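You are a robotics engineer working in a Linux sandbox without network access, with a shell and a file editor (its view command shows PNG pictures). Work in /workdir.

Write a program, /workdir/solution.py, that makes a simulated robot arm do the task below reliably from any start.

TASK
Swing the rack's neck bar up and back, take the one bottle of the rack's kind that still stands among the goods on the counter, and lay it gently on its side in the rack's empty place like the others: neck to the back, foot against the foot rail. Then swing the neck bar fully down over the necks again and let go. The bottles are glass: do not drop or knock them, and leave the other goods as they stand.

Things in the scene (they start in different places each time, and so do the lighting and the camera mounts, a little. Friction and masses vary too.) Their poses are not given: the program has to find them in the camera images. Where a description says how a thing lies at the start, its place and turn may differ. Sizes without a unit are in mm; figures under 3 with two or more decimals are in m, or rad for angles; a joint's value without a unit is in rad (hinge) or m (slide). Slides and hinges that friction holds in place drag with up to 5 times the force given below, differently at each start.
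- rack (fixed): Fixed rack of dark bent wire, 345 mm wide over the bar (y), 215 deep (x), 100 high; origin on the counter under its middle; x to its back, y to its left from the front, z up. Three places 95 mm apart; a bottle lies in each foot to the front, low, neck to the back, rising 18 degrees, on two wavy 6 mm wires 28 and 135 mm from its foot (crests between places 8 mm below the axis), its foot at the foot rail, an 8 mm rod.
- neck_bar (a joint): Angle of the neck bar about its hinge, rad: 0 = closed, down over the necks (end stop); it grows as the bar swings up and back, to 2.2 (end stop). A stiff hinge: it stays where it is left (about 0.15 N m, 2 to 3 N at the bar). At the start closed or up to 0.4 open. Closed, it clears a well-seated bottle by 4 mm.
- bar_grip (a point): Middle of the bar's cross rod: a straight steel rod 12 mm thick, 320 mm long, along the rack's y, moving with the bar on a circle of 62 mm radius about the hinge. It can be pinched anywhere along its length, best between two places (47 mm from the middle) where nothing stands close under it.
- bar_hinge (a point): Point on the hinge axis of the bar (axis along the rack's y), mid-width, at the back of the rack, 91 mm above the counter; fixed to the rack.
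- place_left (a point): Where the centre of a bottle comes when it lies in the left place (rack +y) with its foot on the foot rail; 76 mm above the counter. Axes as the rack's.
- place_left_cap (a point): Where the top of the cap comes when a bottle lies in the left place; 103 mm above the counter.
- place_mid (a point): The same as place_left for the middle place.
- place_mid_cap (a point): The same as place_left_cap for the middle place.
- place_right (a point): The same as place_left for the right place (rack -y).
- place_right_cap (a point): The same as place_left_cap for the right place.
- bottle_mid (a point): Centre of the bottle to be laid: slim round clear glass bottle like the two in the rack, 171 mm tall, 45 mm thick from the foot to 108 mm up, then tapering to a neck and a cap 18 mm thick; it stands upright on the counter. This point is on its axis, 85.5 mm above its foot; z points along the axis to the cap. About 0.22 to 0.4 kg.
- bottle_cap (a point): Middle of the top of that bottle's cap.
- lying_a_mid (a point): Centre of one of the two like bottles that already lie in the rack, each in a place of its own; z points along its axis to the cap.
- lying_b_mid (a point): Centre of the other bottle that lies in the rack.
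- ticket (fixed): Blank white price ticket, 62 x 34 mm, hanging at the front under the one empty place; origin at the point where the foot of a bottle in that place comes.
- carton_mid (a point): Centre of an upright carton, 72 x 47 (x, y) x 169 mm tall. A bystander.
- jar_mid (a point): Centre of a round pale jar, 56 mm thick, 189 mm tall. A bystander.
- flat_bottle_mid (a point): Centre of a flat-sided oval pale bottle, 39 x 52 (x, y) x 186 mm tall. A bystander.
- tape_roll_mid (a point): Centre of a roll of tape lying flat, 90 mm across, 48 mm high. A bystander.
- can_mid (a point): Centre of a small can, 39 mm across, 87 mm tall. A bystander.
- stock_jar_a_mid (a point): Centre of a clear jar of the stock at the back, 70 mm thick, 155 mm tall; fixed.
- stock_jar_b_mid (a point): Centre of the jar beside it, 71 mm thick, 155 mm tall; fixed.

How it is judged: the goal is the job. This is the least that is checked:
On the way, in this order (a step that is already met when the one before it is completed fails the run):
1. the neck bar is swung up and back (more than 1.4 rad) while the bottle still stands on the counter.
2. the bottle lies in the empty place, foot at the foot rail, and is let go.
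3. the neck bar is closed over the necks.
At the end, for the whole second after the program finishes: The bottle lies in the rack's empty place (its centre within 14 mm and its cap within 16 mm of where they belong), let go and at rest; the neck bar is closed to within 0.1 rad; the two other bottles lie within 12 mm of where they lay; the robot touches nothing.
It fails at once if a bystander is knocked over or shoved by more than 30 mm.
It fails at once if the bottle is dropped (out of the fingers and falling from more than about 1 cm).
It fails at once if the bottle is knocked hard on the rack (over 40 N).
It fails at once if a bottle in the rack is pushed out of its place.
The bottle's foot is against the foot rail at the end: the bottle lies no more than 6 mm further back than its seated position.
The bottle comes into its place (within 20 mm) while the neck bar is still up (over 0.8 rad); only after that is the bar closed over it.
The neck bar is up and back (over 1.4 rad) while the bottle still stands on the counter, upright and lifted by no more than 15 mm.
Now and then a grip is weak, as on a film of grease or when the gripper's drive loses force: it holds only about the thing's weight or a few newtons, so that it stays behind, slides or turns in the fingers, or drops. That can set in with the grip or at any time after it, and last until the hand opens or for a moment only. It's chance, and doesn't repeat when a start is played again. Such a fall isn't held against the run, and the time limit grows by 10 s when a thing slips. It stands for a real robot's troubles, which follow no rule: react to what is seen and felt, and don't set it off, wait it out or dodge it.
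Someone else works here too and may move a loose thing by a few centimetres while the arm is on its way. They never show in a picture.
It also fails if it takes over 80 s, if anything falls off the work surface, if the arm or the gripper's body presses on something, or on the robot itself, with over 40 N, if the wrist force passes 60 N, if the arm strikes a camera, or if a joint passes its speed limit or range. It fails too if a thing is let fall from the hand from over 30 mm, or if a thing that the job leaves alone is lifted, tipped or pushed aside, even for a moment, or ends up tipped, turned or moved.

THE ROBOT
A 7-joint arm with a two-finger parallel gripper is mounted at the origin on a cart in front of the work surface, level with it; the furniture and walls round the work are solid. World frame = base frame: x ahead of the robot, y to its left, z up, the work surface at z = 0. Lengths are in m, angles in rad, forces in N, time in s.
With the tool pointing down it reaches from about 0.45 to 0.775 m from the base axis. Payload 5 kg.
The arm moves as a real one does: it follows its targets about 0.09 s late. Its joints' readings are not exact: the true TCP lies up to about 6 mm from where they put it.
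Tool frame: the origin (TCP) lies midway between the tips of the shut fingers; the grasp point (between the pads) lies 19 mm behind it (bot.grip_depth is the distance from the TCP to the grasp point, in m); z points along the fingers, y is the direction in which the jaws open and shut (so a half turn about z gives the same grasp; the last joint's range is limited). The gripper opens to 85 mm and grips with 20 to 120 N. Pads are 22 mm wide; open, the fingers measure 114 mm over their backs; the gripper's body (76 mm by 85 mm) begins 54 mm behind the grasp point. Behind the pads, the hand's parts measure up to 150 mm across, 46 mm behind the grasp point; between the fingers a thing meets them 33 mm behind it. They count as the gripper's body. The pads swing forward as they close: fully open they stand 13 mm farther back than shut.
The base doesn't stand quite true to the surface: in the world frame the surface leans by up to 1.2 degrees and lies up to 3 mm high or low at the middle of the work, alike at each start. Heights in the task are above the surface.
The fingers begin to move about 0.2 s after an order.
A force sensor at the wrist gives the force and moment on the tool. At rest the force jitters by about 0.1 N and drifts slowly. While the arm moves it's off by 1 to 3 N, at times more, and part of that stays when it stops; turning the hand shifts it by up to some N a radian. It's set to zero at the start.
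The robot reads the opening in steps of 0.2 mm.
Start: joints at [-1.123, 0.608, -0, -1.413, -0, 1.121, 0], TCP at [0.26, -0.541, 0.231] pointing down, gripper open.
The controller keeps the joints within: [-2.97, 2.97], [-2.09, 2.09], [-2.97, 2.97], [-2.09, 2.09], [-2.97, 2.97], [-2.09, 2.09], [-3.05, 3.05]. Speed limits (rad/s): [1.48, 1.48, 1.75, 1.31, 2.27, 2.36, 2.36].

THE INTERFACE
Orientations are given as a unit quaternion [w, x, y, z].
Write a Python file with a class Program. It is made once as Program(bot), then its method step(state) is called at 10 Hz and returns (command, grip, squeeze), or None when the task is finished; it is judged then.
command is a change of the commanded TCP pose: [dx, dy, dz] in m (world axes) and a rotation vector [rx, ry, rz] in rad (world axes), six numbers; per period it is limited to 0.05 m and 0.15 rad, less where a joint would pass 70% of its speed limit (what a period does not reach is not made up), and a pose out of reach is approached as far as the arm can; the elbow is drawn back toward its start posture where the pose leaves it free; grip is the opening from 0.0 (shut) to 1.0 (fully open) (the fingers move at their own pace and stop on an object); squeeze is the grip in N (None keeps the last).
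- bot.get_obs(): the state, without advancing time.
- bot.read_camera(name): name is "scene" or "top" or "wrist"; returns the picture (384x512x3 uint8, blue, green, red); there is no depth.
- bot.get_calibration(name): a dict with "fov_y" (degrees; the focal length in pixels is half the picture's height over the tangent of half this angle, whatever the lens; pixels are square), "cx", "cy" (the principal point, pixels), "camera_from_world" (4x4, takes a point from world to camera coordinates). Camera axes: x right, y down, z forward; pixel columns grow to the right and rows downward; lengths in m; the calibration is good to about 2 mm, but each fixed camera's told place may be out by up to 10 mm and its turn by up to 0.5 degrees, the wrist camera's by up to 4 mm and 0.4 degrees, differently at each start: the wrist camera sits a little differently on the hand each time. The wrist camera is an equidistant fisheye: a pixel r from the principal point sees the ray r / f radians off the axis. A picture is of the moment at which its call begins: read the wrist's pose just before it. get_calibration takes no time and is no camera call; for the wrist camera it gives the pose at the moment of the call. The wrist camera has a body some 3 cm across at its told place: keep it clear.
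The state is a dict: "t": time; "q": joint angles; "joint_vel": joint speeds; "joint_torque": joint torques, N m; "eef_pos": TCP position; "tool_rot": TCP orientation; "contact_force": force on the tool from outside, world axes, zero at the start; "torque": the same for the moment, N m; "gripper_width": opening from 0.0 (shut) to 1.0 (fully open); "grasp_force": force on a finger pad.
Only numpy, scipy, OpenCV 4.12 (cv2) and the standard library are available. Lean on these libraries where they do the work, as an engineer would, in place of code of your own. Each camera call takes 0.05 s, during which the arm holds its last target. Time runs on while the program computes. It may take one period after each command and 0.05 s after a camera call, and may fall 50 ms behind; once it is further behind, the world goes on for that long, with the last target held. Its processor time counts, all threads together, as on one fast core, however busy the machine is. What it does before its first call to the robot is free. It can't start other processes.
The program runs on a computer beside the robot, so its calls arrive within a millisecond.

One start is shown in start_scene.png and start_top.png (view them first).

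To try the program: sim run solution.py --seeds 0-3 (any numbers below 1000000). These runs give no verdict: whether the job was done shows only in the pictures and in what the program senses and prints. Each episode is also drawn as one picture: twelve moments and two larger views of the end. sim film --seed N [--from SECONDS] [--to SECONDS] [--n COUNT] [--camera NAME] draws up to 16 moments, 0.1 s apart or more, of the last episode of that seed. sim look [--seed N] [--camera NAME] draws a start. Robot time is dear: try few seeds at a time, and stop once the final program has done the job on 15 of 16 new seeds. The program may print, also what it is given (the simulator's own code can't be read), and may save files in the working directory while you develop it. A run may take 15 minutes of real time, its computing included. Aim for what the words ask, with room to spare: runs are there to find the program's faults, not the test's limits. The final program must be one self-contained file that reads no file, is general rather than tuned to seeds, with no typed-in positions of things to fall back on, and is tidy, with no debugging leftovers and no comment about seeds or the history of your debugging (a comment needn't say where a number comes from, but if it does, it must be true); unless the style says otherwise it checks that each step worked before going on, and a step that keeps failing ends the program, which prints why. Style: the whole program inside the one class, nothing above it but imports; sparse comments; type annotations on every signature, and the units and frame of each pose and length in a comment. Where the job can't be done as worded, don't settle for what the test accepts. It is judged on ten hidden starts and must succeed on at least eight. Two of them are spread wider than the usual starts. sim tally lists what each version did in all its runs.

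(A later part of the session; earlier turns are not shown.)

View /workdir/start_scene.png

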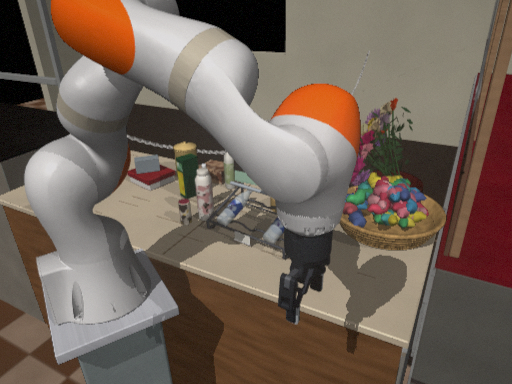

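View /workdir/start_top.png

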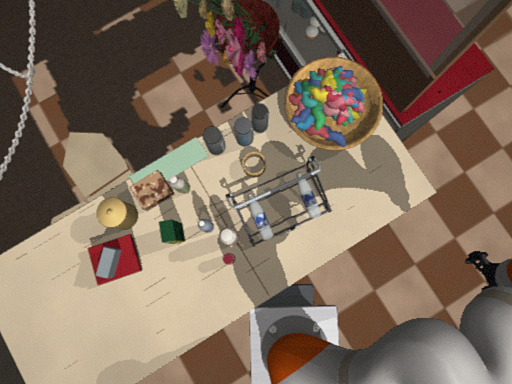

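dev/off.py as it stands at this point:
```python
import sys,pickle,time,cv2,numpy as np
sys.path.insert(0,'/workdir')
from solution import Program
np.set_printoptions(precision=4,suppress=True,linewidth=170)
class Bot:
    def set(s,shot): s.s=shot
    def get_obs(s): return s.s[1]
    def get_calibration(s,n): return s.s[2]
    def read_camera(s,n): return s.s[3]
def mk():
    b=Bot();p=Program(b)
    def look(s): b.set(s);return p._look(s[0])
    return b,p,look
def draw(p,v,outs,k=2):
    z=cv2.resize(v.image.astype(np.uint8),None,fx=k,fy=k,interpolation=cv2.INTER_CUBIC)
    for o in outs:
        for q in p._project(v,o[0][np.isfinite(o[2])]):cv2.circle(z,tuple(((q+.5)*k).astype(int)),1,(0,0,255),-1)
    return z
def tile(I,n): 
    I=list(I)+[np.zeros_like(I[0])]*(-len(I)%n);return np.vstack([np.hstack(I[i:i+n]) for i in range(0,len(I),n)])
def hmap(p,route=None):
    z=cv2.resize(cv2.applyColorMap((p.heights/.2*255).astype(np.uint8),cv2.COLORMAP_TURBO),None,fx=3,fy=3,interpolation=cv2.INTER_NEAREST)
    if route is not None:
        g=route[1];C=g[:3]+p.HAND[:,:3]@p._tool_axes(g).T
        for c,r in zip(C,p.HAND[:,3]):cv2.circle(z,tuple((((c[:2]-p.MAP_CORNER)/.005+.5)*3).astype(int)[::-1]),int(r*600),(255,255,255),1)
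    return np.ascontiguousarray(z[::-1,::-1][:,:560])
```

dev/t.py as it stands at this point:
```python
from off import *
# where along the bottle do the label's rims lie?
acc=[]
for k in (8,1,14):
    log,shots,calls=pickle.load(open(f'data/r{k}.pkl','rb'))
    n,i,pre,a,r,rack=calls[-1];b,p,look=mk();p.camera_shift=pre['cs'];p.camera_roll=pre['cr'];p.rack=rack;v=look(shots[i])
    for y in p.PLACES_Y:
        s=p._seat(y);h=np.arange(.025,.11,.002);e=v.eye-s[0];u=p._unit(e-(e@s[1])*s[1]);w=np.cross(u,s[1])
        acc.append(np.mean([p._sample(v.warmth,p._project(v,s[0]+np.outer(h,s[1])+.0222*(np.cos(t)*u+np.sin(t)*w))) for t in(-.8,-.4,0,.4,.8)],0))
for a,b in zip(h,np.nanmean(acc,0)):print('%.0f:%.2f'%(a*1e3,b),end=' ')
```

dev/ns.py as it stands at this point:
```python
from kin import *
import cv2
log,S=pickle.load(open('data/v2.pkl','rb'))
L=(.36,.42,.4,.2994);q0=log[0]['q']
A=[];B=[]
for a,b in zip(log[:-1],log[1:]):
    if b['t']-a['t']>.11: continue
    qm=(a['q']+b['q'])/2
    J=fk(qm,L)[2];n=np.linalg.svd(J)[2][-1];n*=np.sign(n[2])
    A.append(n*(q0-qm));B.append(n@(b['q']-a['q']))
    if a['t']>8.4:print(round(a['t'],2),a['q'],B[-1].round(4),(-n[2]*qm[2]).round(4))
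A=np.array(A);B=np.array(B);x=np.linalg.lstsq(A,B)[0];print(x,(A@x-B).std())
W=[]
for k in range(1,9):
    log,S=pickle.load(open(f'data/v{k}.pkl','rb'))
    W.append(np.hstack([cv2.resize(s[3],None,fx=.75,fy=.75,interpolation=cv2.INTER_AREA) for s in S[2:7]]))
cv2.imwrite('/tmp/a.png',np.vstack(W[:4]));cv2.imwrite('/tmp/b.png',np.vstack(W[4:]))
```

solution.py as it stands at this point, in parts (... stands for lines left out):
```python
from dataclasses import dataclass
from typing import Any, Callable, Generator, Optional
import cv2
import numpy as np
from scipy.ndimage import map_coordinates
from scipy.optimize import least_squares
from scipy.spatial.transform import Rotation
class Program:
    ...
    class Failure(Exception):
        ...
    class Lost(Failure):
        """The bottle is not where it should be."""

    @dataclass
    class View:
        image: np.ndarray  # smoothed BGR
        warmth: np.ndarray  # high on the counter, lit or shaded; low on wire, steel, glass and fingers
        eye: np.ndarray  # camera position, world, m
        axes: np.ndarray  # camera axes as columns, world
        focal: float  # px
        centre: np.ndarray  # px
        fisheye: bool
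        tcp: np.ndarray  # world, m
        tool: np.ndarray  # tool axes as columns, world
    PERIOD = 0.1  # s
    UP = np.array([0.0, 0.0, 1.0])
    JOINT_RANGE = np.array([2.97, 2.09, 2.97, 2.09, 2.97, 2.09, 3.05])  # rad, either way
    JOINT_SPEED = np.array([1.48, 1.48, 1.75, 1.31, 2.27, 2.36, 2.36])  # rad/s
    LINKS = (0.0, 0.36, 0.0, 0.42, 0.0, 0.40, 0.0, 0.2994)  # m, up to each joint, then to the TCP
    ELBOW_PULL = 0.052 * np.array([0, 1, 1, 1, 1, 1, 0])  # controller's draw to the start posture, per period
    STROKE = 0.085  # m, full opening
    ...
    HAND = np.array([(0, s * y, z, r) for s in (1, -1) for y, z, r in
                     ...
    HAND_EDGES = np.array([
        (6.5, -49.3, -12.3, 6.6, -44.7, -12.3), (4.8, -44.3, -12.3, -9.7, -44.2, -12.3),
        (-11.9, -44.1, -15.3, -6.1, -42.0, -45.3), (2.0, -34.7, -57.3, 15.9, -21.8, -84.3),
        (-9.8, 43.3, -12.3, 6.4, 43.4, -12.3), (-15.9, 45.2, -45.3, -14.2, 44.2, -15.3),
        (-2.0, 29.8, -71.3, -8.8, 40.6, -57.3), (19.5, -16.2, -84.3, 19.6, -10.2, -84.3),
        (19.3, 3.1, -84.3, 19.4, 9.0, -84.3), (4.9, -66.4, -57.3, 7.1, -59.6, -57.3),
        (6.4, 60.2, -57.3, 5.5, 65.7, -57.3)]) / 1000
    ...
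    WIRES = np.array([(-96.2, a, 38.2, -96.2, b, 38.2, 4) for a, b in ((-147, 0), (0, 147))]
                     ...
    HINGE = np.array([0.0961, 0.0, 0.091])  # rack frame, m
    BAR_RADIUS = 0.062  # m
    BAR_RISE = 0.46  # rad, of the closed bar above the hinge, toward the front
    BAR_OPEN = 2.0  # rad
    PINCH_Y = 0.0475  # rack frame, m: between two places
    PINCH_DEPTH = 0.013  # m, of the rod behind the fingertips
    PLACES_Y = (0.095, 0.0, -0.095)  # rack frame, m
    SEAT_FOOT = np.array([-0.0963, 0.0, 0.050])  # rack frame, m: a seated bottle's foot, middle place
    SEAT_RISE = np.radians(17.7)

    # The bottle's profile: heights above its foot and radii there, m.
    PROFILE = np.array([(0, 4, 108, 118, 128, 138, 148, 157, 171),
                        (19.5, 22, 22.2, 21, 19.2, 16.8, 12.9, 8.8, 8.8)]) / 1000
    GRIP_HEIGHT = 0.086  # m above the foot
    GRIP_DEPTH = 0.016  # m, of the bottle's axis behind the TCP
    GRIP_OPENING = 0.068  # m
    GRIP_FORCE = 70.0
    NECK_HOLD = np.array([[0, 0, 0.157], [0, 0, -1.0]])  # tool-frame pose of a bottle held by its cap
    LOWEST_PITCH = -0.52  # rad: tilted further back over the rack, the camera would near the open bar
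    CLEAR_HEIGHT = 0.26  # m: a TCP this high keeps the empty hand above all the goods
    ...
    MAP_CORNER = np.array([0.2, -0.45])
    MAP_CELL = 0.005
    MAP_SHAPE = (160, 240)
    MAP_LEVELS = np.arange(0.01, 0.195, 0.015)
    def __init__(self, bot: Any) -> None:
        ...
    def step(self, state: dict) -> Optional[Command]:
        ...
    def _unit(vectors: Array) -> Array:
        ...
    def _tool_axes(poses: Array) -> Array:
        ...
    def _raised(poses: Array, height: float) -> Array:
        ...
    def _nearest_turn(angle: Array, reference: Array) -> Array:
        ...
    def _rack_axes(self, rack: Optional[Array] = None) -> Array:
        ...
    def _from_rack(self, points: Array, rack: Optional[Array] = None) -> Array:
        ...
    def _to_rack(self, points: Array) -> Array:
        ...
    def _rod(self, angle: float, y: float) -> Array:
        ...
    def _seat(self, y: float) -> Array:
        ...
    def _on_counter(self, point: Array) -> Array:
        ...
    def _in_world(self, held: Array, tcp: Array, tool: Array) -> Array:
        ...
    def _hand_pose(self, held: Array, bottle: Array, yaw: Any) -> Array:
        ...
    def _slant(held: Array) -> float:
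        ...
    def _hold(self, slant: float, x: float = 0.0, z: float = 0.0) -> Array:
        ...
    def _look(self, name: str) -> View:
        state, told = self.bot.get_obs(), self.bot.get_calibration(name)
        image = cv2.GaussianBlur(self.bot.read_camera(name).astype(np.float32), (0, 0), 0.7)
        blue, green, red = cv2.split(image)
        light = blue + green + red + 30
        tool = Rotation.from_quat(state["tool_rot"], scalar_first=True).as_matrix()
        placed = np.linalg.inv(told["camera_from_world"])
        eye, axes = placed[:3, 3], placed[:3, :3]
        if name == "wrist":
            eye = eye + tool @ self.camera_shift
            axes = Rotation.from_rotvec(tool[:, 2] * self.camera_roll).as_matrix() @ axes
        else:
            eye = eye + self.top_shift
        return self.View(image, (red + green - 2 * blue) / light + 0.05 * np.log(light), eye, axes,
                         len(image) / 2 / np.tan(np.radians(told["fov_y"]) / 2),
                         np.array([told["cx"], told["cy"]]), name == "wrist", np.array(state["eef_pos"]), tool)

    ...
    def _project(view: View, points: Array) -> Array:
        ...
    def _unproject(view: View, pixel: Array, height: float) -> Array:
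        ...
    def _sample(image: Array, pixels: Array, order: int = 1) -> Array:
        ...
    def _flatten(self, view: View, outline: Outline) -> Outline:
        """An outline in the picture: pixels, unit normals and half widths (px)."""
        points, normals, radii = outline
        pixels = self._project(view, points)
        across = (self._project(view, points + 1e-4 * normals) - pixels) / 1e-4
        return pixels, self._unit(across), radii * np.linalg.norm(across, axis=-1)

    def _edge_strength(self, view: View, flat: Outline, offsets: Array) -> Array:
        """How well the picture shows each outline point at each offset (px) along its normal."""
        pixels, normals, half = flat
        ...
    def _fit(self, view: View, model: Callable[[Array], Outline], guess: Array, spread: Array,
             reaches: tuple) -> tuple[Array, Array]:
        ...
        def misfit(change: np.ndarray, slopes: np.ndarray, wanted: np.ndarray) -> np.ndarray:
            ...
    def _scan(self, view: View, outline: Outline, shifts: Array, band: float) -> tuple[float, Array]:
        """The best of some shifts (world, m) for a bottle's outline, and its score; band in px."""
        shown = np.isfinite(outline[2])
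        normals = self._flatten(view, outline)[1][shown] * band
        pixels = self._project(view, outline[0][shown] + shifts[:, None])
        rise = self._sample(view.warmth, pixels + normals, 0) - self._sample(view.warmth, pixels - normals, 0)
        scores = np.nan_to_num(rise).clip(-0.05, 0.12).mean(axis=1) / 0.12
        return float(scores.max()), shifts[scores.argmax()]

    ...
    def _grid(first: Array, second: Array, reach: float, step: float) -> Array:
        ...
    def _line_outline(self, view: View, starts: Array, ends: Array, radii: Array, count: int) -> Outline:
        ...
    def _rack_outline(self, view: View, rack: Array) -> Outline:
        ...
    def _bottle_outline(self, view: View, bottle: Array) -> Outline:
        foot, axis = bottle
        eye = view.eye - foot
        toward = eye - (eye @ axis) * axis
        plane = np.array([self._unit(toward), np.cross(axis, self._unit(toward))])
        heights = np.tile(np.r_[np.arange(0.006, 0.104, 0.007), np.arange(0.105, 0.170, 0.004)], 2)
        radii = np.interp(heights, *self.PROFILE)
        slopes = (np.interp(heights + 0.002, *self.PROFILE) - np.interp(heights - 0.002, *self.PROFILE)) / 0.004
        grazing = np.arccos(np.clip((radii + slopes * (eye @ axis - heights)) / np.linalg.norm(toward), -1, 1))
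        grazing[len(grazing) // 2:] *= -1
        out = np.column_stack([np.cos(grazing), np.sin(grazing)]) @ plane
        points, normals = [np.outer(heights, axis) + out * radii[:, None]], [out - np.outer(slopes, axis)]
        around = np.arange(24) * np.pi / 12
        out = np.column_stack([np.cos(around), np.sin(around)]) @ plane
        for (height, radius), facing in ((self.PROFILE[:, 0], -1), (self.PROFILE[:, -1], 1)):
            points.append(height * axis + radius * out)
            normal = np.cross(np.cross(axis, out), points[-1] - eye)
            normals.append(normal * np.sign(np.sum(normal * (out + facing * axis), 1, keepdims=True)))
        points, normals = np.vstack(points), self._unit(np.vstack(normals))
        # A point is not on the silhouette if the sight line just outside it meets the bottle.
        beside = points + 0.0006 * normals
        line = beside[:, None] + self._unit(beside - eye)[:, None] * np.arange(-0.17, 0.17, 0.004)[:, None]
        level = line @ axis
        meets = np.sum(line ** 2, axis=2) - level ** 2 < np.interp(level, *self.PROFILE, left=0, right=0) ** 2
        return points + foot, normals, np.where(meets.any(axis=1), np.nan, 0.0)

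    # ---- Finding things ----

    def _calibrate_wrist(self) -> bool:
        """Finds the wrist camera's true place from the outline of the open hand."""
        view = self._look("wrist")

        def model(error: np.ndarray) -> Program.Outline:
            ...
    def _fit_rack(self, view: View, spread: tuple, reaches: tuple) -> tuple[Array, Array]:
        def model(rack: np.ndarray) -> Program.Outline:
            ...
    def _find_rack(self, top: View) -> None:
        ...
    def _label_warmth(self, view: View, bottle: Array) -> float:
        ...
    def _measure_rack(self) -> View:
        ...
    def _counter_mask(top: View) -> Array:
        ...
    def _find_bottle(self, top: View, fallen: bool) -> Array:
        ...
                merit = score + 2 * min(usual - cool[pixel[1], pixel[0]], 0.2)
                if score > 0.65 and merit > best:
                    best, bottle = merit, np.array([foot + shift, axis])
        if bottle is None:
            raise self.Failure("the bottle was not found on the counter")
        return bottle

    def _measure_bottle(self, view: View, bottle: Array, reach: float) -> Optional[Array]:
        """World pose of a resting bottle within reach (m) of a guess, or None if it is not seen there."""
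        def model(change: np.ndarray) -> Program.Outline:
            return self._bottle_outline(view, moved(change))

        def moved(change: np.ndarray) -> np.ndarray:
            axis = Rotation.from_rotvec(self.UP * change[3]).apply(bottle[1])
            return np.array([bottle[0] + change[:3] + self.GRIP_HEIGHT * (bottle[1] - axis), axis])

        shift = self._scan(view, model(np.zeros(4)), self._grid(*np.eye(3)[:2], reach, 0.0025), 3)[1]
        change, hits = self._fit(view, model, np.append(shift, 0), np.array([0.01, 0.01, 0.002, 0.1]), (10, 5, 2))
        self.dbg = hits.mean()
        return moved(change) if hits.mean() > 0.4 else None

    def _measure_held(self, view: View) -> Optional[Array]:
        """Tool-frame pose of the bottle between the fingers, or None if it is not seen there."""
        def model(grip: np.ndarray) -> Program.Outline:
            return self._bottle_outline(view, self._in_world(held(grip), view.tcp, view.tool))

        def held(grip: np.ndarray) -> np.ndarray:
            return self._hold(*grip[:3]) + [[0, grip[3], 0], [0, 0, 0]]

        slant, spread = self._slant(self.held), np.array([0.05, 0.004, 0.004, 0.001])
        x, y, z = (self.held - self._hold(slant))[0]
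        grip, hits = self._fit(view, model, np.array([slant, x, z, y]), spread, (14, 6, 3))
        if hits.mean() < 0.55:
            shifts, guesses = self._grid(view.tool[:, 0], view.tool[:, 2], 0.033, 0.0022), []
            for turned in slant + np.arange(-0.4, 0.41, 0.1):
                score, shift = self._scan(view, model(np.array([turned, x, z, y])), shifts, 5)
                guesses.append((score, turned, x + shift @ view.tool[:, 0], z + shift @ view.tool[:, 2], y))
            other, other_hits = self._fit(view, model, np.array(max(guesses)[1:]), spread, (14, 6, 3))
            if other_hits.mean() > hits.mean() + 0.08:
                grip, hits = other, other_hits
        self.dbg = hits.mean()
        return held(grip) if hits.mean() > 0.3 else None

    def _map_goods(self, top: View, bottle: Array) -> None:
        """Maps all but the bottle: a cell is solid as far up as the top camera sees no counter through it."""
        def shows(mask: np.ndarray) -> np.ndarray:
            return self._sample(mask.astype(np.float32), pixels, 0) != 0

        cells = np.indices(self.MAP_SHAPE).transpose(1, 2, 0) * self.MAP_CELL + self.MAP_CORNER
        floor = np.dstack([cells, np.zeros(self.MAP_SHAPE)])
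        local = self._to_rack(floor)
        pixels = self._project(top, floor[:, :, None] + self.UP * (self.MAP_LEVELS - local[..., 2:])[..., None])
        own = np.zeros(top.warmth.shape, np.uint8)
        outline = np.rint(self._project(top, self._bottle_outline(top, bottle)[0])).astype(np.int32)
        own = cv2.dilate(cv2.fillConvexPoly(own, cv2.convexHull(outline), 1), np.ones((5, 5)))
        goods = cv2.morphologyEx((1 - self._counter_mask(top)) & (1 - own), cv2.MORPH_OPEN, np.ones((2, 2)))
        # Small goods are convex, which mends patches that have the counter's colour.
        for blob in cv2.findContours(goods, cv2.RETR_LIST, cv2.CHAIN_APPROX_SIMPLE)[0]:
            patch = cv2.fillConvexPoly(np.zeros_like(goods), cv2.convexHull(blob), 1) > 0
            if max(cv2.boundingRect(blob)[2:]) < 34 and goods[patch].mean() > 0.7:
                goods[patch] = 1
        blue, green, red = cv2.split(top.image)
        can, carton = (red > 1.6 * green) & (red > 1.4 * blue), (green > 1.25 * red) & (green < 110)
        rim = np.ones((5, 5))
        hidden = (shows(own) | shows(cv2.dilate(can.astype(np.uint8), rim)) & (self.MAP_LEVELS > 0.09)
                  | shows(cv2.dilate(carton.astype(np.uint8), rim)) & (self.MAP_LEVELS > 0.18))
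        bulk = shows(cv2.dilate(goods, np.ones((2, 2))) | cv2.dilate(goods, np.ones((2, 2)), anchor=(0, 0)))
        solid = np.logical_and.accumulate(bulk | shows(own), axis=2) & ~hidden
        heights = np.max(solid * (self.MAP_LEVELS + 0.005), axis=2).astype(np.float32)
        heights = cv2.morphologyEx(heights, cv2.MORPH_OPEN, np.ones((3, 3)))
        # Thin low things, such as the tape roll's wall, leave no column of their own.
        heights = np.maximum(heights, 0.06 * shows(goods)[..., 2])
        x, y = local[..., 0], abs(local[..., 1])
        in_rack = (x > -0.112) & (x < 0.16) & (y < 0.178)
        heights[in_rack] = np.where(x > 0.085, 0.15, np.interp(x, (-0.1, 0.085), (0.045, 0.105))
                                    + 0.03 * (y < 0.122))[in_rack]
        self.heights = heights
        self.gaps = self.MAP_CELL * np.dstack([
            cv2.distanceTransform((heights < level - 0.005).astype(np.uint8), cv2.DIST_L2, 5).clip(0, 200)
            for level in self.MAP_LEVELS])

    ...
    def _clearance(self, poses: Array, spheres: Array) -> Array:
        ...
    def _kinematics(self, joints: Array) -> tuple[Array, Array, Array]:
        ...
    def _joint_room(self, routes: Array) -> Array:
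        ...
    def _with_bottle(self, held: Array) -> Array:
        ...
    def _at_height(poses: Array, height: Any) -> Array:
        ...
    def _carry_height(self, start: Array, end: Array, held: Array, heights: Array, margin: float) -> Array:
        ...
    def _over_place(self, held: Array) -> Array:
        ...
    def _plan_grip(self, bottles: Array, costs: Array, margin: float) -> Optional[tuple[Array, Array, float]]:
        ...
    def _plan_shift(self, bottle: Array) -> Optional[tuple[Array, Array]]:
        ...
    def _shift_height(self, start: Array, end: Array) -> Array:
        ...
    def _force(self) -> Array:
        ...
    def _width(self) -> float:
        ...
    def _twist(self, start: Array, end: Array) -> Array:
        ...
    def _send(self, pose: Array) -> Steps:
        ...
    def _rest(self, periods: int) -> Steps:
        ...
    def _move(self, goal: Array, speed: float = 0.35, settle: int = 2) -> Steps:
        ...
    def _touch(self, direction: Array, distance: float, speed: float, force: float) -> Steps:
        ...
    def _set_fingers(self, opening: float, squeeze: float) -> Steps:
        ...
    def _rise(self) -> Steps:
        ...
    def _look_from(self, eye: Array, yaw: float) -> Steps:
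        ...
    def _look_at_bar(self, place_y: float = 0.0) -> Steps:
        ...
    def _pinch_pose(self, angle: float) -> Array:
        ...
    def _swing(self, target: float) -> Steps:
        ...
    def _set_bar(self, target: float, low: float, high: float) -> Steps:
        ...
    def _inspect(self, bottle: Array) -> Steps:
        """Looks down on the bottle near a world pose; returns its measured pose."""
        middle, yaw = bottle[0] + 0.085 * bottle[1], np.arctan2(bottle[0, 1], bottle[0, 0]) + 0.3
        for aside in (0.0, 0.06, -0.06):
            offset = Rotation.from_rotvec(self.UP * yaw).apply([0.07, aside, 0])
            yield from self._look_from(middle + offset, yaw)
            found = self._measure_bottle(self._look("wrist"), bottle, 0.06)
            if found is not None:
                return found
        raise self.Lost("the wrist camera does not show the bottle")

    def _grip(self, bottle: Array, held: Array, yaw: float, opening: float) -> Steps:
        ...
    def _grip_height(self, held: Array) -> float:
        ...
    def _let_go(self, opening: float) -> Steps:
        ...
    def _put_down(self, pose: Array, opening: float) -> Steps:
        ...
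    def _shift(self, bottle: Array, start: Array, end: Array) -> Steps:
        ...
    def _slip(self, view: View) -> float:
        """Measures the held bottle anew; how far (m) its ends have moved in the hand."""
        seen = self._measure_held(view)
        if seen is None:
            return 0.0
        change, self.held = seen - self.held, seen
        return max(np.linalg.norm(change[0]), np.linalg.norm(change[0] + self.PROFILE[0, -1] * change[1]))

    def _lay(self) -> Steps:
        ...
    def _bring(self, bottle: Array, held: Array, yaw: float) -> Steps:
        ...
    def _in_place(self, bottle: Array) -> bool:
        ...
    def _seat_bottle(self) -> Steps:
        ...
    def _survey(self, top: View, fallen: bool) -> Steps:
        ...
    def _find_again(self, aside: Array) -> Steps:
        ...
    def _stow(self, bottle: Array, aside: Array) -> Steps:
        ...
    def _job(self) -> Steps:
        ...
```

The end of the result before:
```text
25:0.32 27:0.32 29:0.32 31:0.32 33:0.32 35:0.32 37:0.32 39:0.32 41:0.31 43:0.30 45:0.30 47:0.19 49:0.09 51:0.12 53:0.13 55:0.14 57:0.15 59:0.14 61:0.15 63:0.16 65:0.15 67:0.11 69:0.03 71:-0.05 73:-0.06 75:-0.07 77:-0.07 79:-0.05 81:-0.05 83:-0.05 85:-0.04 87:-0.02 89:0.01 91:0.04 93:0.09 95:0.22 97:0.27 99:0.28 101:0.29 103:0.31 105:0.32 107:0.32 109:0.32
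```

```bash
cd /workdir/dev; cat > ed.py <<'E'
class Ed:
    def __init__(s,f='/workdir/solution.py'): s.f=f; s.s=open(f).read()
    def cut(s,a,b,new):
        i=s.s.index(a);j=s.s.index(b,i) if b else len(s.s);s.s=s.s[:i]+new+s.s[j:]
    def rep(s,a,b):
        assert s.s.count(a)==1,(a,s.s.count(a));s.s=s.s.replace(a,b)
    def save(s): open(s.f,'w').write(s.s)
E
python3 - <<'E'
from ed import Ed
e=Ed();rep,cut=e.rep,e.cut
rep("        eye: np.ndarray  # camera","        hidden: np.ndarray  # 1 where the hand is in the way\n        eye: np.ndarray  # camera")
rep("""        if name == "wrist":
""","""        hidden = np.zeros_like(light)
        if name == "wrist":
            hidden[230:] = light[230:] < 0.25 * np.percentile(light[::4, ::4], 90)
            hidden = cv2.dilate(hidden, np.ones((7, 7)))
""")
rep("0.05 * np.log(light), eye, axes,","0.05 * np.log(light), hidden, eye, axes,")
cut("        around = np.arange(24)","    # ---- Finding",'''        around = np.arange(32) * np.pi / 16
        out = np.column_stack([np.cos(around), np.sin(around)]) @ plane
        for height, radius, facing in ((*self.PROFILE[:, 0], -1), (*self.PROFILE[:, -1], 1), (*self.LABEL_TOP, 1)):
            points.append(height * axis + radius * out)
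            normal = np.cross(np.cross(axis, out), points[-1] - eye)
            normals.append(normal * np.sign(np.sum(normal * (out + facing * axis), 1, keepdims=True)))
        points, normals = np.vstack(points), self._unit(np.vstack(normals))
        # A point is not on the silhouette if the sight line just outside it meets the bottle.
        beside = points + 0.0006 * normals
        line = beside[:, None] + self._unit(beside - eye)[:, None] * np.arange(-0.17, 0.17, 0.004)[:, None]
        level = line @ axis
        meets = np.sum(line ** 2, axis=2) - level ** 2 < np.interp(level, *self.PROFILE, left=0, right=0) ** 2
        # The label's upper rim shows through the glass, unless the label or the cap is in line with it.
        meets[-len(around):] &= (level[-len(around):] < self.LABEL_TOP[0]) | (level[-len(around):] > 0.158)
        points = points + foot
        shown = ~meets.any(axis=1) & (self._sample(view.hidden, self._project(view, points), 0) == 0)
        return points, normals, np.where(shown, 0.0, np.nan)

''')
rep("    GRIP_HEIGHT =","    LABEL_TOP = (0.0945, 0.0222)  # height and radius of the label's upper rim, m\n    GRIP_HEIGHT =")
rep("""        shown = np.isfinite(outline[2])
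""","""        shown = np.isfinite(outline[2])
        if shown.sum() < 15:
            return 0.0, np.zeros(3)
""")
e.save()
E
cat > t2.py <<'E'
from off import *
import glob
I=[]
for k in sys.argv[1:]:
    log,shots,calls=pickle.load(open(f'data/r{k}.pkl','rb'));held=None
    for n,i,pre,a,r,rack in calls:
        b,p,look=mk();p.camera_shift=pre['cs'];p.camera_roll=pre['cr'];p.rack=rack;p.place_y=pre['place']
        p.state=shots[i][1]
        if n=='_measure_held':
            v=look(shots[i]);p.held=pre['held'] if held is None else held;t=time.process_time();m=p._measure_held(v);t=time.process_time()-t
            if m is not None:held=m
            print(k,'%.1f held'%shots[i][1]['t'],None if m is None else (round(float(np.degrees(p._slant(m))),1),((m-p._hold(p._slant(m)))[0]*1e3).round(1)),np.round(p.dbg,2),'%.2f'%t)
            if m is not None:I.append(draw(p,v,[p._bottle_outline(v,p._in_world(m,v.tcp,v.tool))])[150:750,350:850])
        if n=='_measure_bottle':
            held=None;v=look(shots[i]);m=p._measure_bottle(v,*a)
            print(k,'%.1f bottle'%shots[i][1]['t'],None if m is None else (m[0],((m-a[0])[0]*1e3).round(1)),np.round(p.dbg,2))
cv2.imwrite('/tmp/a.png',cv2.resize(tile(I[:20],5),None,fx=.75,fy=.75,interpolation=cv2.INTER_AREA))
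E
OMP_NUM_THREADS=1 python3 t2.py 0 1 14 8
```

View /tmp/a.png

```text
0 21.4 bottle (array([0.5608, 0.3105, 0.0047]), array([-0.6,  2.4,  3.6])) 0.99
0 23.1 bottle (array([0.5607, 0.3101, 0.0028]), array([ 0. , -0.1, -0.5])) 0.96
0 34.3 bottle (array([0.4994, 0.3917, 0.0005]), array([-0.6,  1.7, -1.1])) 1.0
0 35.3 bottle (array([ 0.5005,  0.3905, -0.0019]), array([ 0.8, -0.9, -0.8])) 0.93
0 36.6 held (55.7, array([ 1.2, -1.1,  0.6])) 0.71 0.03
0 37.2 held (55.5, array([ 1. , -1. ,  0.7])) 0.65 0.03
0 38.6 held (55.3, array([ 1.2, -1.2,  0.3])) 0.4 0.15
0 40.0 held (55.4, array([ 1.1, -1. ,  0.8])) 0.74 0.03
0 45.3 bottle (array([ 0.5315,  0.3721, -0.0241]), array([ 31. , -18.5, -21.9])) 0.44
0 47.2 bottle (array([ 0.5463,  0.3569, -0.0479]), array([ 11.7, -12.1, -16.3])) 0.48
0 50.5 bottle (array([ 0.5685,  0.3485, -0.0539]), array([ 33.9, -20.6, -22.3])) 0.62
0 52.1 bottle None 0.32
0 53.4 bottle (array([ 0.5665,  0.3514, -0.0715]), array([  2.4,   9.5, -14. ])) 0.49
0 55.0 bottle None 0.27
0 56.4 bottle (array([ 0.5613,  0.3489, -0.0754]), array([-5.3, -1.2, -0.5])) 0.43
0 57.3 bottle (array([ 0.568 ,  0.343 , -0.0759]), array([ 1.4, -7.1, -1. ])) 0.56
0 58.9 bottle None 0.26
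0 60.4 bottle (array([ 0.5659,  0.3506, -0.0757]), array([-2.7,  7. , -0. ])) 0.51
0 62.0 bottle None 0.39
0 63.5 bottle (array([ 0.5575,  0.3449, -0.0954]), array([ -7.9,  -4.5, -14.4])) 0.51
0 65.1 bottle None 0.35
0 66.5 bottle (array([ 0.5639,  0.3487, -0.0855]), array([5.4, 1.3, 0.7])) 0.59
1 22.3 bottle (array([0.5012, 0.3016, 0.0018]), array([-0.1,  4. ,  0.2])) 1.0
1 24.7 bottle (array([0.502 , 0.3006, 0.0005]), array([ 1. , -0.9, -0.6])) 0.83
1 32.5 bottle (array([0.4403, 0.1784, 0.0057]), array([ 0.3, -1.6,  5.9])) 0.97
1 33.4 bottle (array([0.4406, 0.1789, 0.003 ]), array([ 0.3,  0.6, -2.5])) 0.98
1 34.7 held (48.5, array([-0.9, -0.2,  2.2])) 0.76 0.03
1 35.3 held (48.3, array([-0.9, -0.3,  2. ])) 0.72 0.03
1 36.5 held (47.8, array([-0. , -0.5,  0.1])) 0.58 0.03
1 39.9 held (48.4, array([-1.3,  0.1,  3. ])) 0.59 0.03
1 41.2 held (47.4, array([ 0. , -0.2,  0.4])) 0.52 0.13
1 42.0 held (48.4, array([-1. , -0.2,  2. ])) 0.62 0.03
1 47.9 bottle (array([ 0.488 , -0.1436,  0.0551]), array([0.9, 0.6, 1.7])) 0.71
14 17.0 bottle (array([0.5459, 0.3308, 0.0057]), array([-0.2, -0.7,  4.2])) 0.96
14 19.1 bottle (array([0.5449, 0.3299, 0.0025]), array([-0.9, -0.9, -2.6])) 0.99
14 27.5 bottle (array([0.3818, 0.2677, 0.0029]), array([ 1.8, -2.3,  2.3])) 0.99
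14 28.5 bottle (array([0.3823, 0.2681, 0.0013]), array([ 0.5,  0.2, -0.9])) 0.95
14 29.8 held (48.7, array([-1. , -0.6,  1.3])) 0.66 0.03
14 30.4 held (48.5, array([-1. , -0.6,  1.4])) 0.7 0.03
14 31.7 held (48.6, array([-3.9, -0.4,  3.6])) 0.62 0.03
14 34.6 held (48.9, array([-4.4, -0.2,  3.9])) 0.59 0.03
14 36.0 held (48.7, array([-4.1, -0.4,  3.7])) 0.61 0.03
14 36.8 held (48.7, array([-4.1, -0.4,  3.8])) 0.56 0.03
14 43.2 bottle (array([ 0.4832, -0.0005,  0.0506]), array([-0.7, -0.5, -0.7])) 0.81
8 12.8 bottle (array([0.5609, 0.2323, 0.0004]), array([-0.8,  0.6,  0.2])) 0.93
8 14.8 bottle (array([ 0.561 ,  0.2313, -0.0009]), array([ 0.1, -1. , -0.5])) 0.95
8 15.9 bottle (array([ 0.5709,  0.247 , -0.0023]), array([ 9.7, 15.6,  0.3])) 0.68
8 17.5 bottle (array([ 0.5699,  0.2446, -0.0024]), array([-1.2, -2.8,  0.7])) 0.95
8 18.6 bottle (array([ 0.5704,  0.2466, -0.0017]), array([0.4, 2. , 1.9])) 0.68
8 19.9 held (49.0, array([ 0.6, -2.3, -2.9])) 0.6 0.03
8 20.6 held (25.4, array([ 1.4, -1.5,  2.5])) 0.77 0.13
8 23.9 held (24.9, array([  6.6,  -2.7, -11.1])) 0.68 0.13
8 25.1 held (48.6, array([ 0.8, -2.2, -2.9])) 0.51 0.12
```

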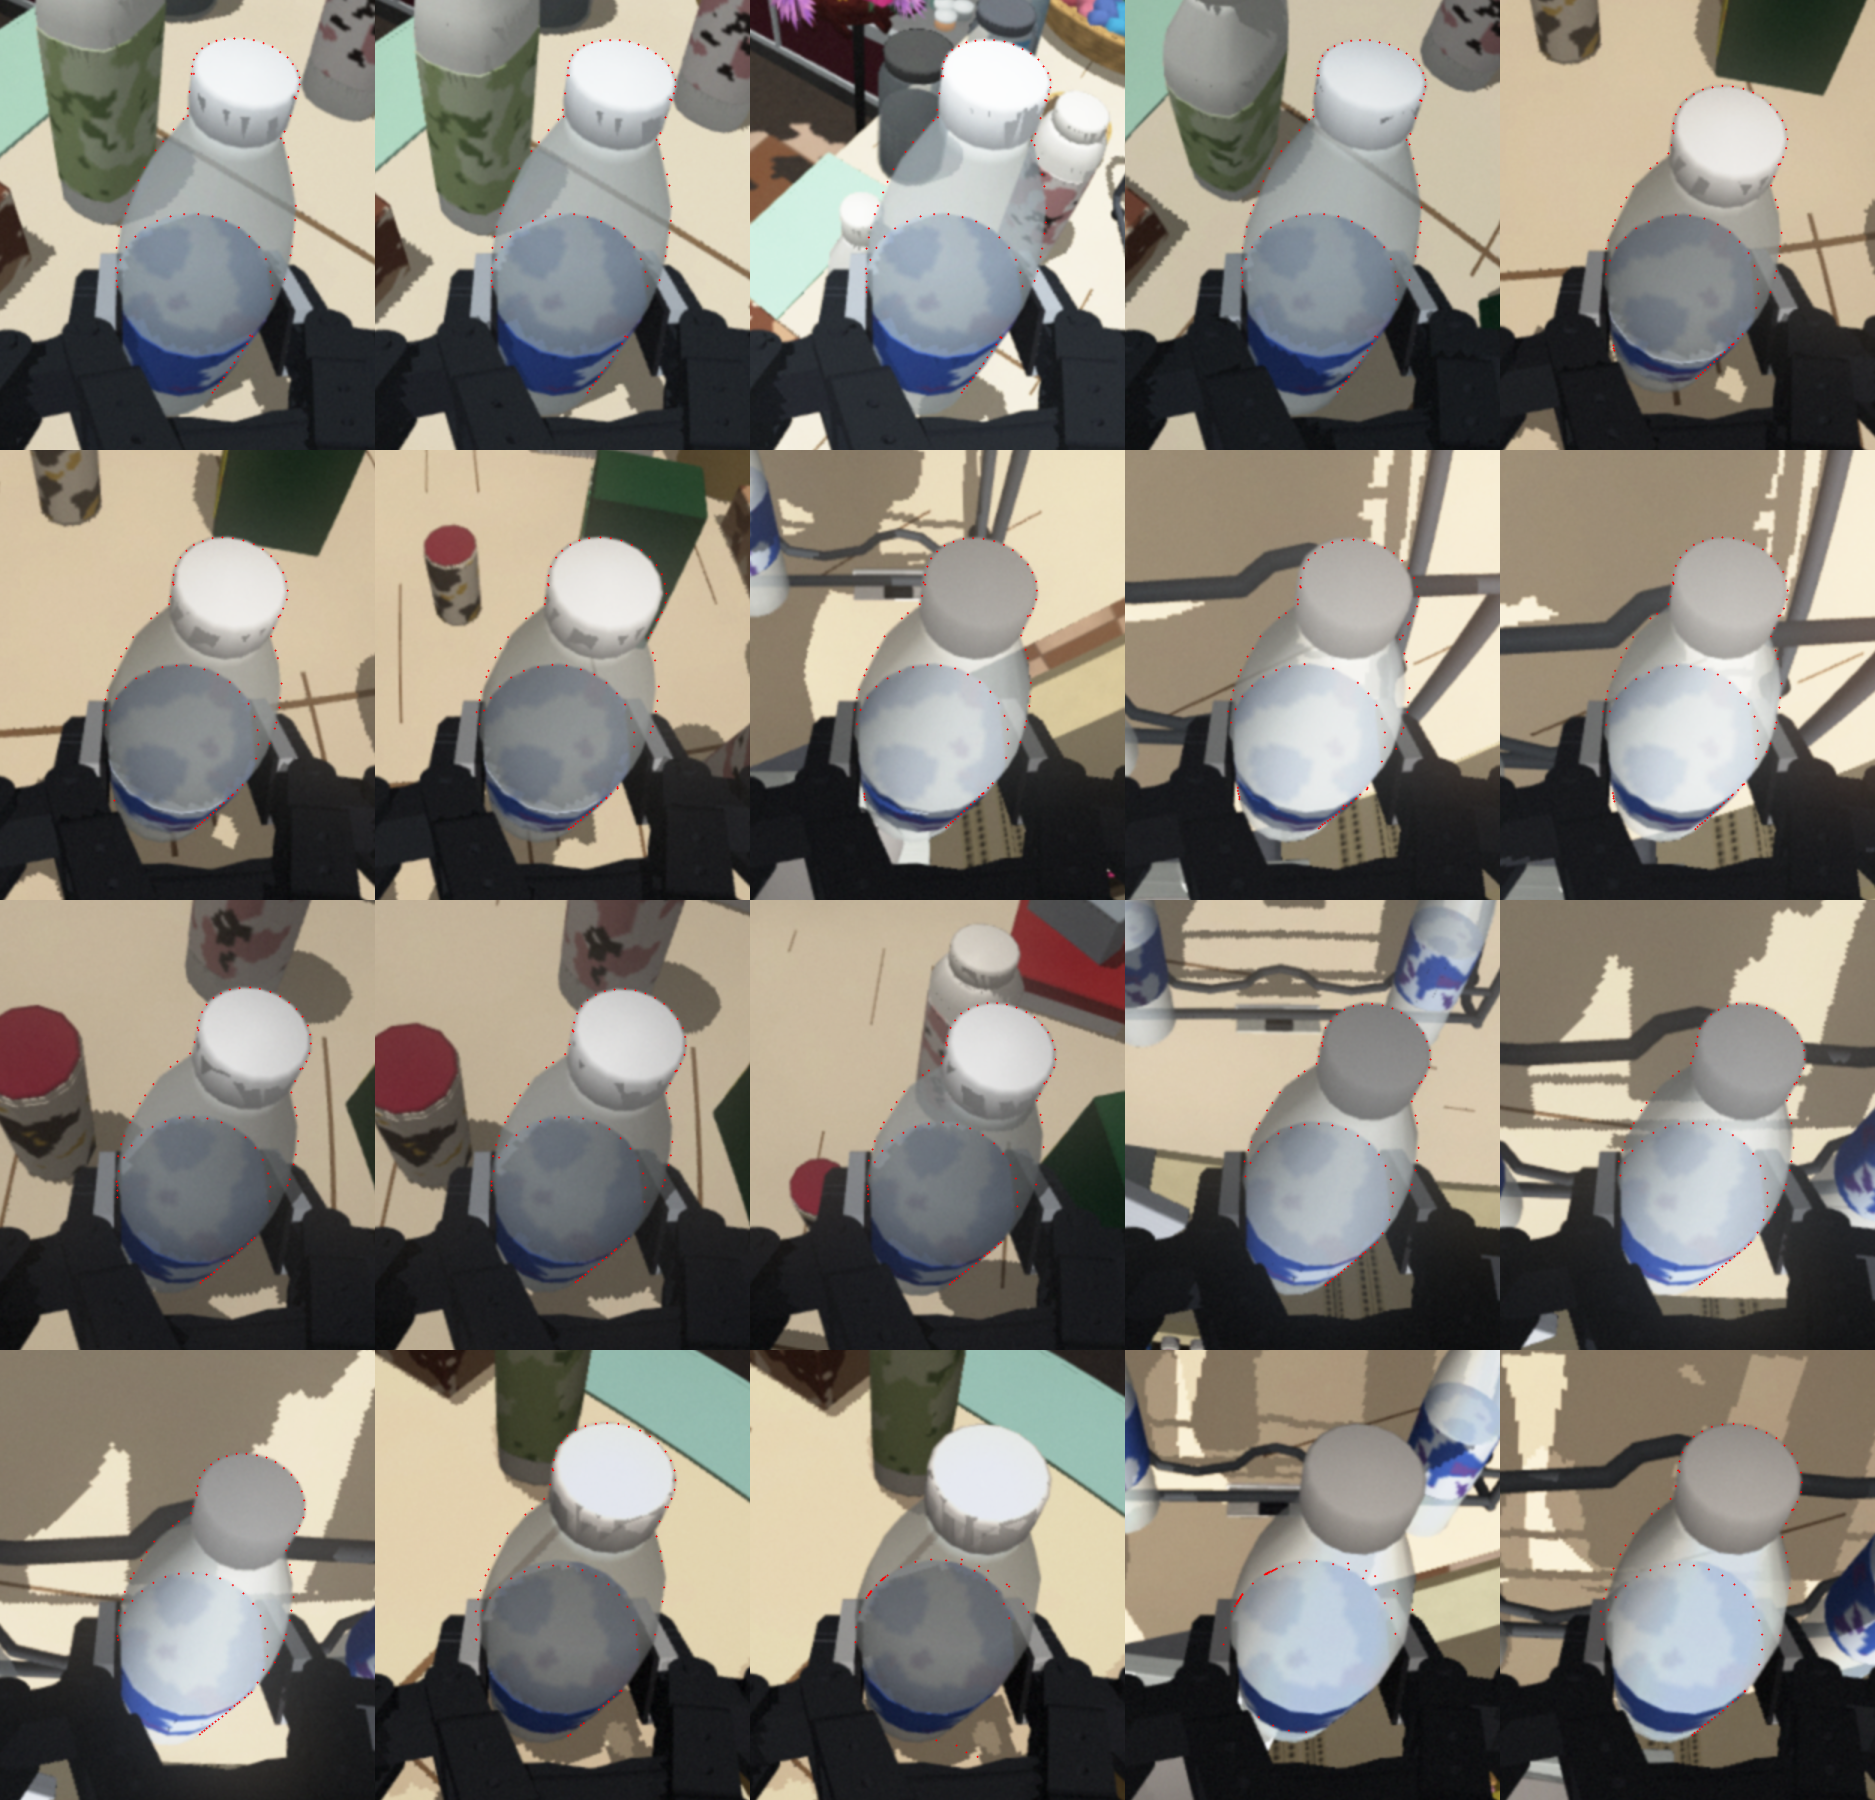

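```bash
cd /workdir/dev; python3 - <<'E'
from ed import Ed
e=Ed();rep,cut=e.rep,e.cut
rep("""        shown = ~meets.any(axis=1) & (self._sample(view.hidden, self._project(view, points), 0) == 0)
""","""        pixels = self._project(view, points)
        shown = np.flatnonzero(~meets.any(axis=1) & (self._sample(view.hidden, pixels, 0) == 0))
        # Points that crowd together in the picture count once.
        spaced = shown[np.unique(pixels[shown] // (4 if view.fisheye else 1) @ [1, 4096], return_index=True)[1]]
        radii = np.full(len(points), np.nan)
        radii[spaced] = 0.0
""")
rep("return points, normals, np.where(shown, 0.0, np.nan)","return points, normals, radii")
cut("    def _measure_held","    def _map_goods",'''    def _measure_held(self, view: View) -> Optional[Array]:
        """Tool-frame pose of the bottle between the fingers, or None if it is not seen there."""
        def model(grip: np.ndarray) -> Program.Outline:
            held = self._hold(*grip[:3])
            askew = np.array([[0, grip[3] - self.GRIP_HEIGHT * grip[4], 0], [0, grip[4], 0]])
            return self._bottle_outline(view, self._in_world(held + askew, view.tcp, view.tool))

        def fit(slant: float, offset: np.ndarray) -> tuple[np.ndarray, np.ndarray]:
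            return self._fit(view, model, np.array([slant, offset[0], offset[2], offset[1], 0]),
                             np.array([0.04, 0.003, 0.003, 0.0006, 0.015]), (12, 6, 3))

        slant = self._slant(self.held)
        offset = (self.held - self._hold(slant))[0]
        grip, hits = fit(slant, offset)
        self.dbg = [hits.mean(), hits.sum()]
        if hits.mean() < 0.6:
            guesses = []
            for turned in np.arange(max(slant - 0.35, 0.62), slant + 0.36, 0.07):
                axis = self._hold(turned)[1]
                offsets = (np.arange(-0.036, 0.009, 0.003)[:, None, None] * axis + offset * [0, 1, 0]
                           + np.arange(-0.009, 0.01, 0.0015)[:, None] * np.cross(axis, [0, 1, 0])).reshape(-1, 3)
                score, shift = self._scan(view, model(np.array([turned, 0, 0, 0, 0])), offsets @ view.tool.T, 5)
                guesses.append((score, turned, *shift @ view.tool))
            others = [fit(guess[1], np.array(guess[2:])) for guess in sorted(guesses)[-2:]]
            other, other_hits = others[np.argmax([found[1].sum() for found in others])]
            self.dbg += [other_hits.mean(), other_hits.sum()]
            if other_hits.sum() > 1.25 * hits.sum() and other_hits.mean() > max(hits.mean(), 0.45):
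                grip, hits = other, other_hits
        return self._hold(*grip[:3]) + [[0, grip[3], 0], [0, 0, 0]] if hits.mean() > 0.4 else None

''')
rep("        return moved(change) if hits.mean() > 0.4 else None","        return moved(change) if hits.mean() > 0.55 and abs(change[2]) < 0.009 else None")
e.save()
E
OMP_NUM_THREADS=1 python3 t2.py 0 1 14 8 | grep -v "^0 [56]"
cat > t3.py <<'E'
from off import *
rng=np.random.default_rng(0);res=[]
for k in sys.argv[1:]:
    log,shots,calls=pickle.load(open(f'data/r{k}.pkl','rb'));held=None
    for n,i,pre,a,r,rack in calls:
        b,p,look=mk();p.camera_shift=pre['cs'];p.camera_roll=pre['cr'];p.rack=rack
        if n=='_measure_bottle':held=None
        if n=='_measure_held':
            v=look(shots[i]);p.held=pre['held'] if held is None else held;m=p._measure_held(v)
            if m is not None:held=m
            out=[]
            for j in range(6):
                s=p._slant(held)+rng.uniform(-.1,.3)*(j%2);d=rng.uniform(0,.03)*(j%3>0);p.held=p._hold(s,d*np.sin(s),-d*np.cos(s));m=p._measure_held(v)
                out.append(-1 if m is None else np.linalg.norm((m-held)[0])*1e3)
            print(k,'%.1f'%shots[i][1]['t'],np.round(out,1));res+=out
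res=np.array(res);print('none',np.mean(res<0),'bad',np.mean(res>5))
E
OMP_NUM_THREADS=1 python3 t3.py 0 1 14 8
```

```text
0 21.4 bottle (array([0.5601, 0.3098, 0.0018]), array([-1.3,  1.7,  0.6])) 1.0
0 23.1 bottle (array([0.5606, 0.3097, 0.0022]), array([-0.1, -0.4, -1.2])) 0.95
0 34.3 bottle (array([ 0.4995,  0.3915, -0.0001]), array([-0.5,  1.5, -1.7])) 0.98
0 35.3 bottle (array([ 0.5009,  0.3902, -0.0025]), array([ 1.2, -1.3, -1.4])) 0.86
0 36.6 held (55.7, array([ 1.1, -1. ,  0.7])) [ 0.76 62.  ] 0.04
0 37.2 held (55.5, array([ 1. , -1. ,  0.9])) [ 0.69 57.  ] 0.04
0 38.6 held None [ 0.39 33.    0.41 35.  ] 0.14
0 40.0 held (55.3, array([ 1.1, -0.9,  0.7])) [ 0.76 64.  ] 0.03
0 45.3 bottle None 0.42
0 47.2 bottle None 0.48
1 22.3 bottle (array([0.5011, 0.3015, 0.0016]), array([-0.2,  4. ,  0. ])) 1.0
1 24.7 bottle (array([0.5022, 0.3004, 0.0002]), array([ 1.1, -1.1, -0.9])) 0.88
1 32.5 bottle (array([0.4402, 0.1787, 0.0049]), array([ 0.2, -1.3,  5.2])) 0.98
1 33.4 bottle (array([0.4405, 0.1793, 0.0022]), array([ 0.2,  1. , -3.3])) 0.94
1 34.7 held (48.4, array([-0.8,  0.2,  1.8])) [ 0.82 62.  ] 0.03
1 35.3 held (48.2, array([-0.8,  0.3,  1.9])) [ 0.79 60.  ] 0.03
1 36.5 held (47.7, array([-0. ,  0.1,  0.5])) [ 0.58 40.    0.61 45.  ] 0.12
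1 39.9 held (48.0, array([-0.7,  0.3,  1.9])) [ 0.68 52.  ] 0.03
1 41.2 held (46.8, array([ 0.7,  0.2, -0.5])) [ 0.55 37.    0.59 40.  ] 0.12
1 42.0 held (47.9, array([-0.5,  0.6,  2. ])) [ 0.6  46.    0.62 48.  ] 0.12
1 47.9 bottle (array([ 0.4883, -0.1435,  0.0554]), array([1.2, 0.7, 2.1])) 0.73
14 17.0 bottle (array([0.5451, 0.3302, 0.0031]), array([-1. , -1.2,  1.6])) 0.96
14 19.1 bottle (array([0.5449, 0.3296, 0.0021]), array([-0.9, -1.1, -3. ])) 0.99
14 27.5 bottle (array([0.3817, 0.268 , 0.0018]), array([ 1.7, -2. ,  1.3])) 0.95
14 28.5 bottle (array([0.3822, 0.2682, 0.001 ]), array([ 0.4,  0.4, -1.2])) 0.97
14 29.8 held (48.5, array([-0.7, -0.2,  1.4])) [ 0.65 50.  ] 0.03
14 30.4 held (48.3, array([-0.7, -0.2,  1.5])) [ 0.68 52.  ] 0.03
14 31.7 held (48.6, array([-3.8, -0.3,  3.6])) [ 0.6  43.    0.61 44.  ] 0.11
14 34.6 held (48.8, array([-4.2, -0. ,  4.1])) [ 0.59 44.    0.59 44.  ] 0.12
14 36.0 held (48.6, array([-4. , -0.1,  4. ])) [ 0.59 47.    0.6  46.  ] 0.12
14 36.8 held (48.7, array([-4. , -0.2,  3.9])) [ 0.55 42.    0.55 42.  ] 0.13
14 43.2 bottle (array([ 0.4834, -0.0005,  0.0508]), array([-0.6, -0.5, -0.5])) 0.78
8 12.8 bottle (array([ 0.5607,  0.2322, -0.0001]), array([-0.9,  0.5, -0.4])) 0.96
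8 14.8 bottle (array([ 0.5608,  0.2314, -0.0009]), array([-0.2, -1. , -0.5])) 0.91
8 15.9 bottle (array([ 0.571 ,  0.247 , -0.0023]), array([ 9.8, 15.7,  0.3])) 0.73
8 17.5 bottle (array([ 0.57  ,  0.2448, -0.0026]), array([-1.2, -2.6,  0.5])) 0.87
8 18.6 bottle (array([ 0.5703,  0.2467, -0.0017]), array([0.3, 2.1, 1.9])) 0.71
8 19.9 held (47.9, array([ 1.5, -0.6, -1.8])) [ 0.8 48. ] 0.04
8 20.6 held (47.8, array([ 1.4, -0.6, -1.7])) [ 0.75 39.  ] 0.04
8 23.9 held (47.7, array([ 1.6, -0.6, -1.8])) [ 0.47 29.    0.48 30.  ] 0.15
8 25.1 held (47.7, array([ 1.5, -0.5, -1.7])) [ 0.59 37.    0.59 37.  ] 0.14
0 36.6 [0.  0.1 0.  0.1 0.  0.1]
0 37.2 [0.1 0.4 0.1 0.1 0.1 0.1]
0 38.6 [ 1. -1. -1. -1. -1. -1.]
0 40.0 [ 0.1 14.   0.1  0.1  0.   0. ]
1 34.7 [0.1 4.5 0.1 0.1 0.  0. ]
1 35.3 [0.  0.1 0.1 0.1 0.2 0. ]
1 36.5 [0.4 0.4 0.4 0.4 0.4 0.4]
1 39.9 [0.1 0.  0.1 0.1 0.1 0.1]
1 41.2 [0.1 0.6 0.9 0.2 0.5 0.5]
1 42.0 [0.1 0.1 0.1 0.2 0.4 0.1]
14 29.8 [0.1 0.1 0.  0.  0.2 0.1]
14 30.4 [0.1 0.1 0.1 0.  0.1 0. ]
14 31.7 [0.1 0.1 0.1 0.3 0.1 0.1]
14 34.6 [0.  0.1 0.  0.  0.  0. ]
14 36.0 [0.1 0.1 0.3 0.1 0.1 0.1]
14 36.8 [0.1 0.1 0.1 0.1 0.1 0.1]
8 19.9 [0.1 0.  0.  0.  0.1 0.1]
8 20.6 [0.1 0.1 0.1 0.1 0.1 0.2]
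8 23.9 [1.6 1.8 0.4 1.4 1.4 1.4]
8 25.1 [0.1 0.1 0.2 0.1 0.2 0.2]
none 0.041666666666666664 bad 0.008333333333333333
```

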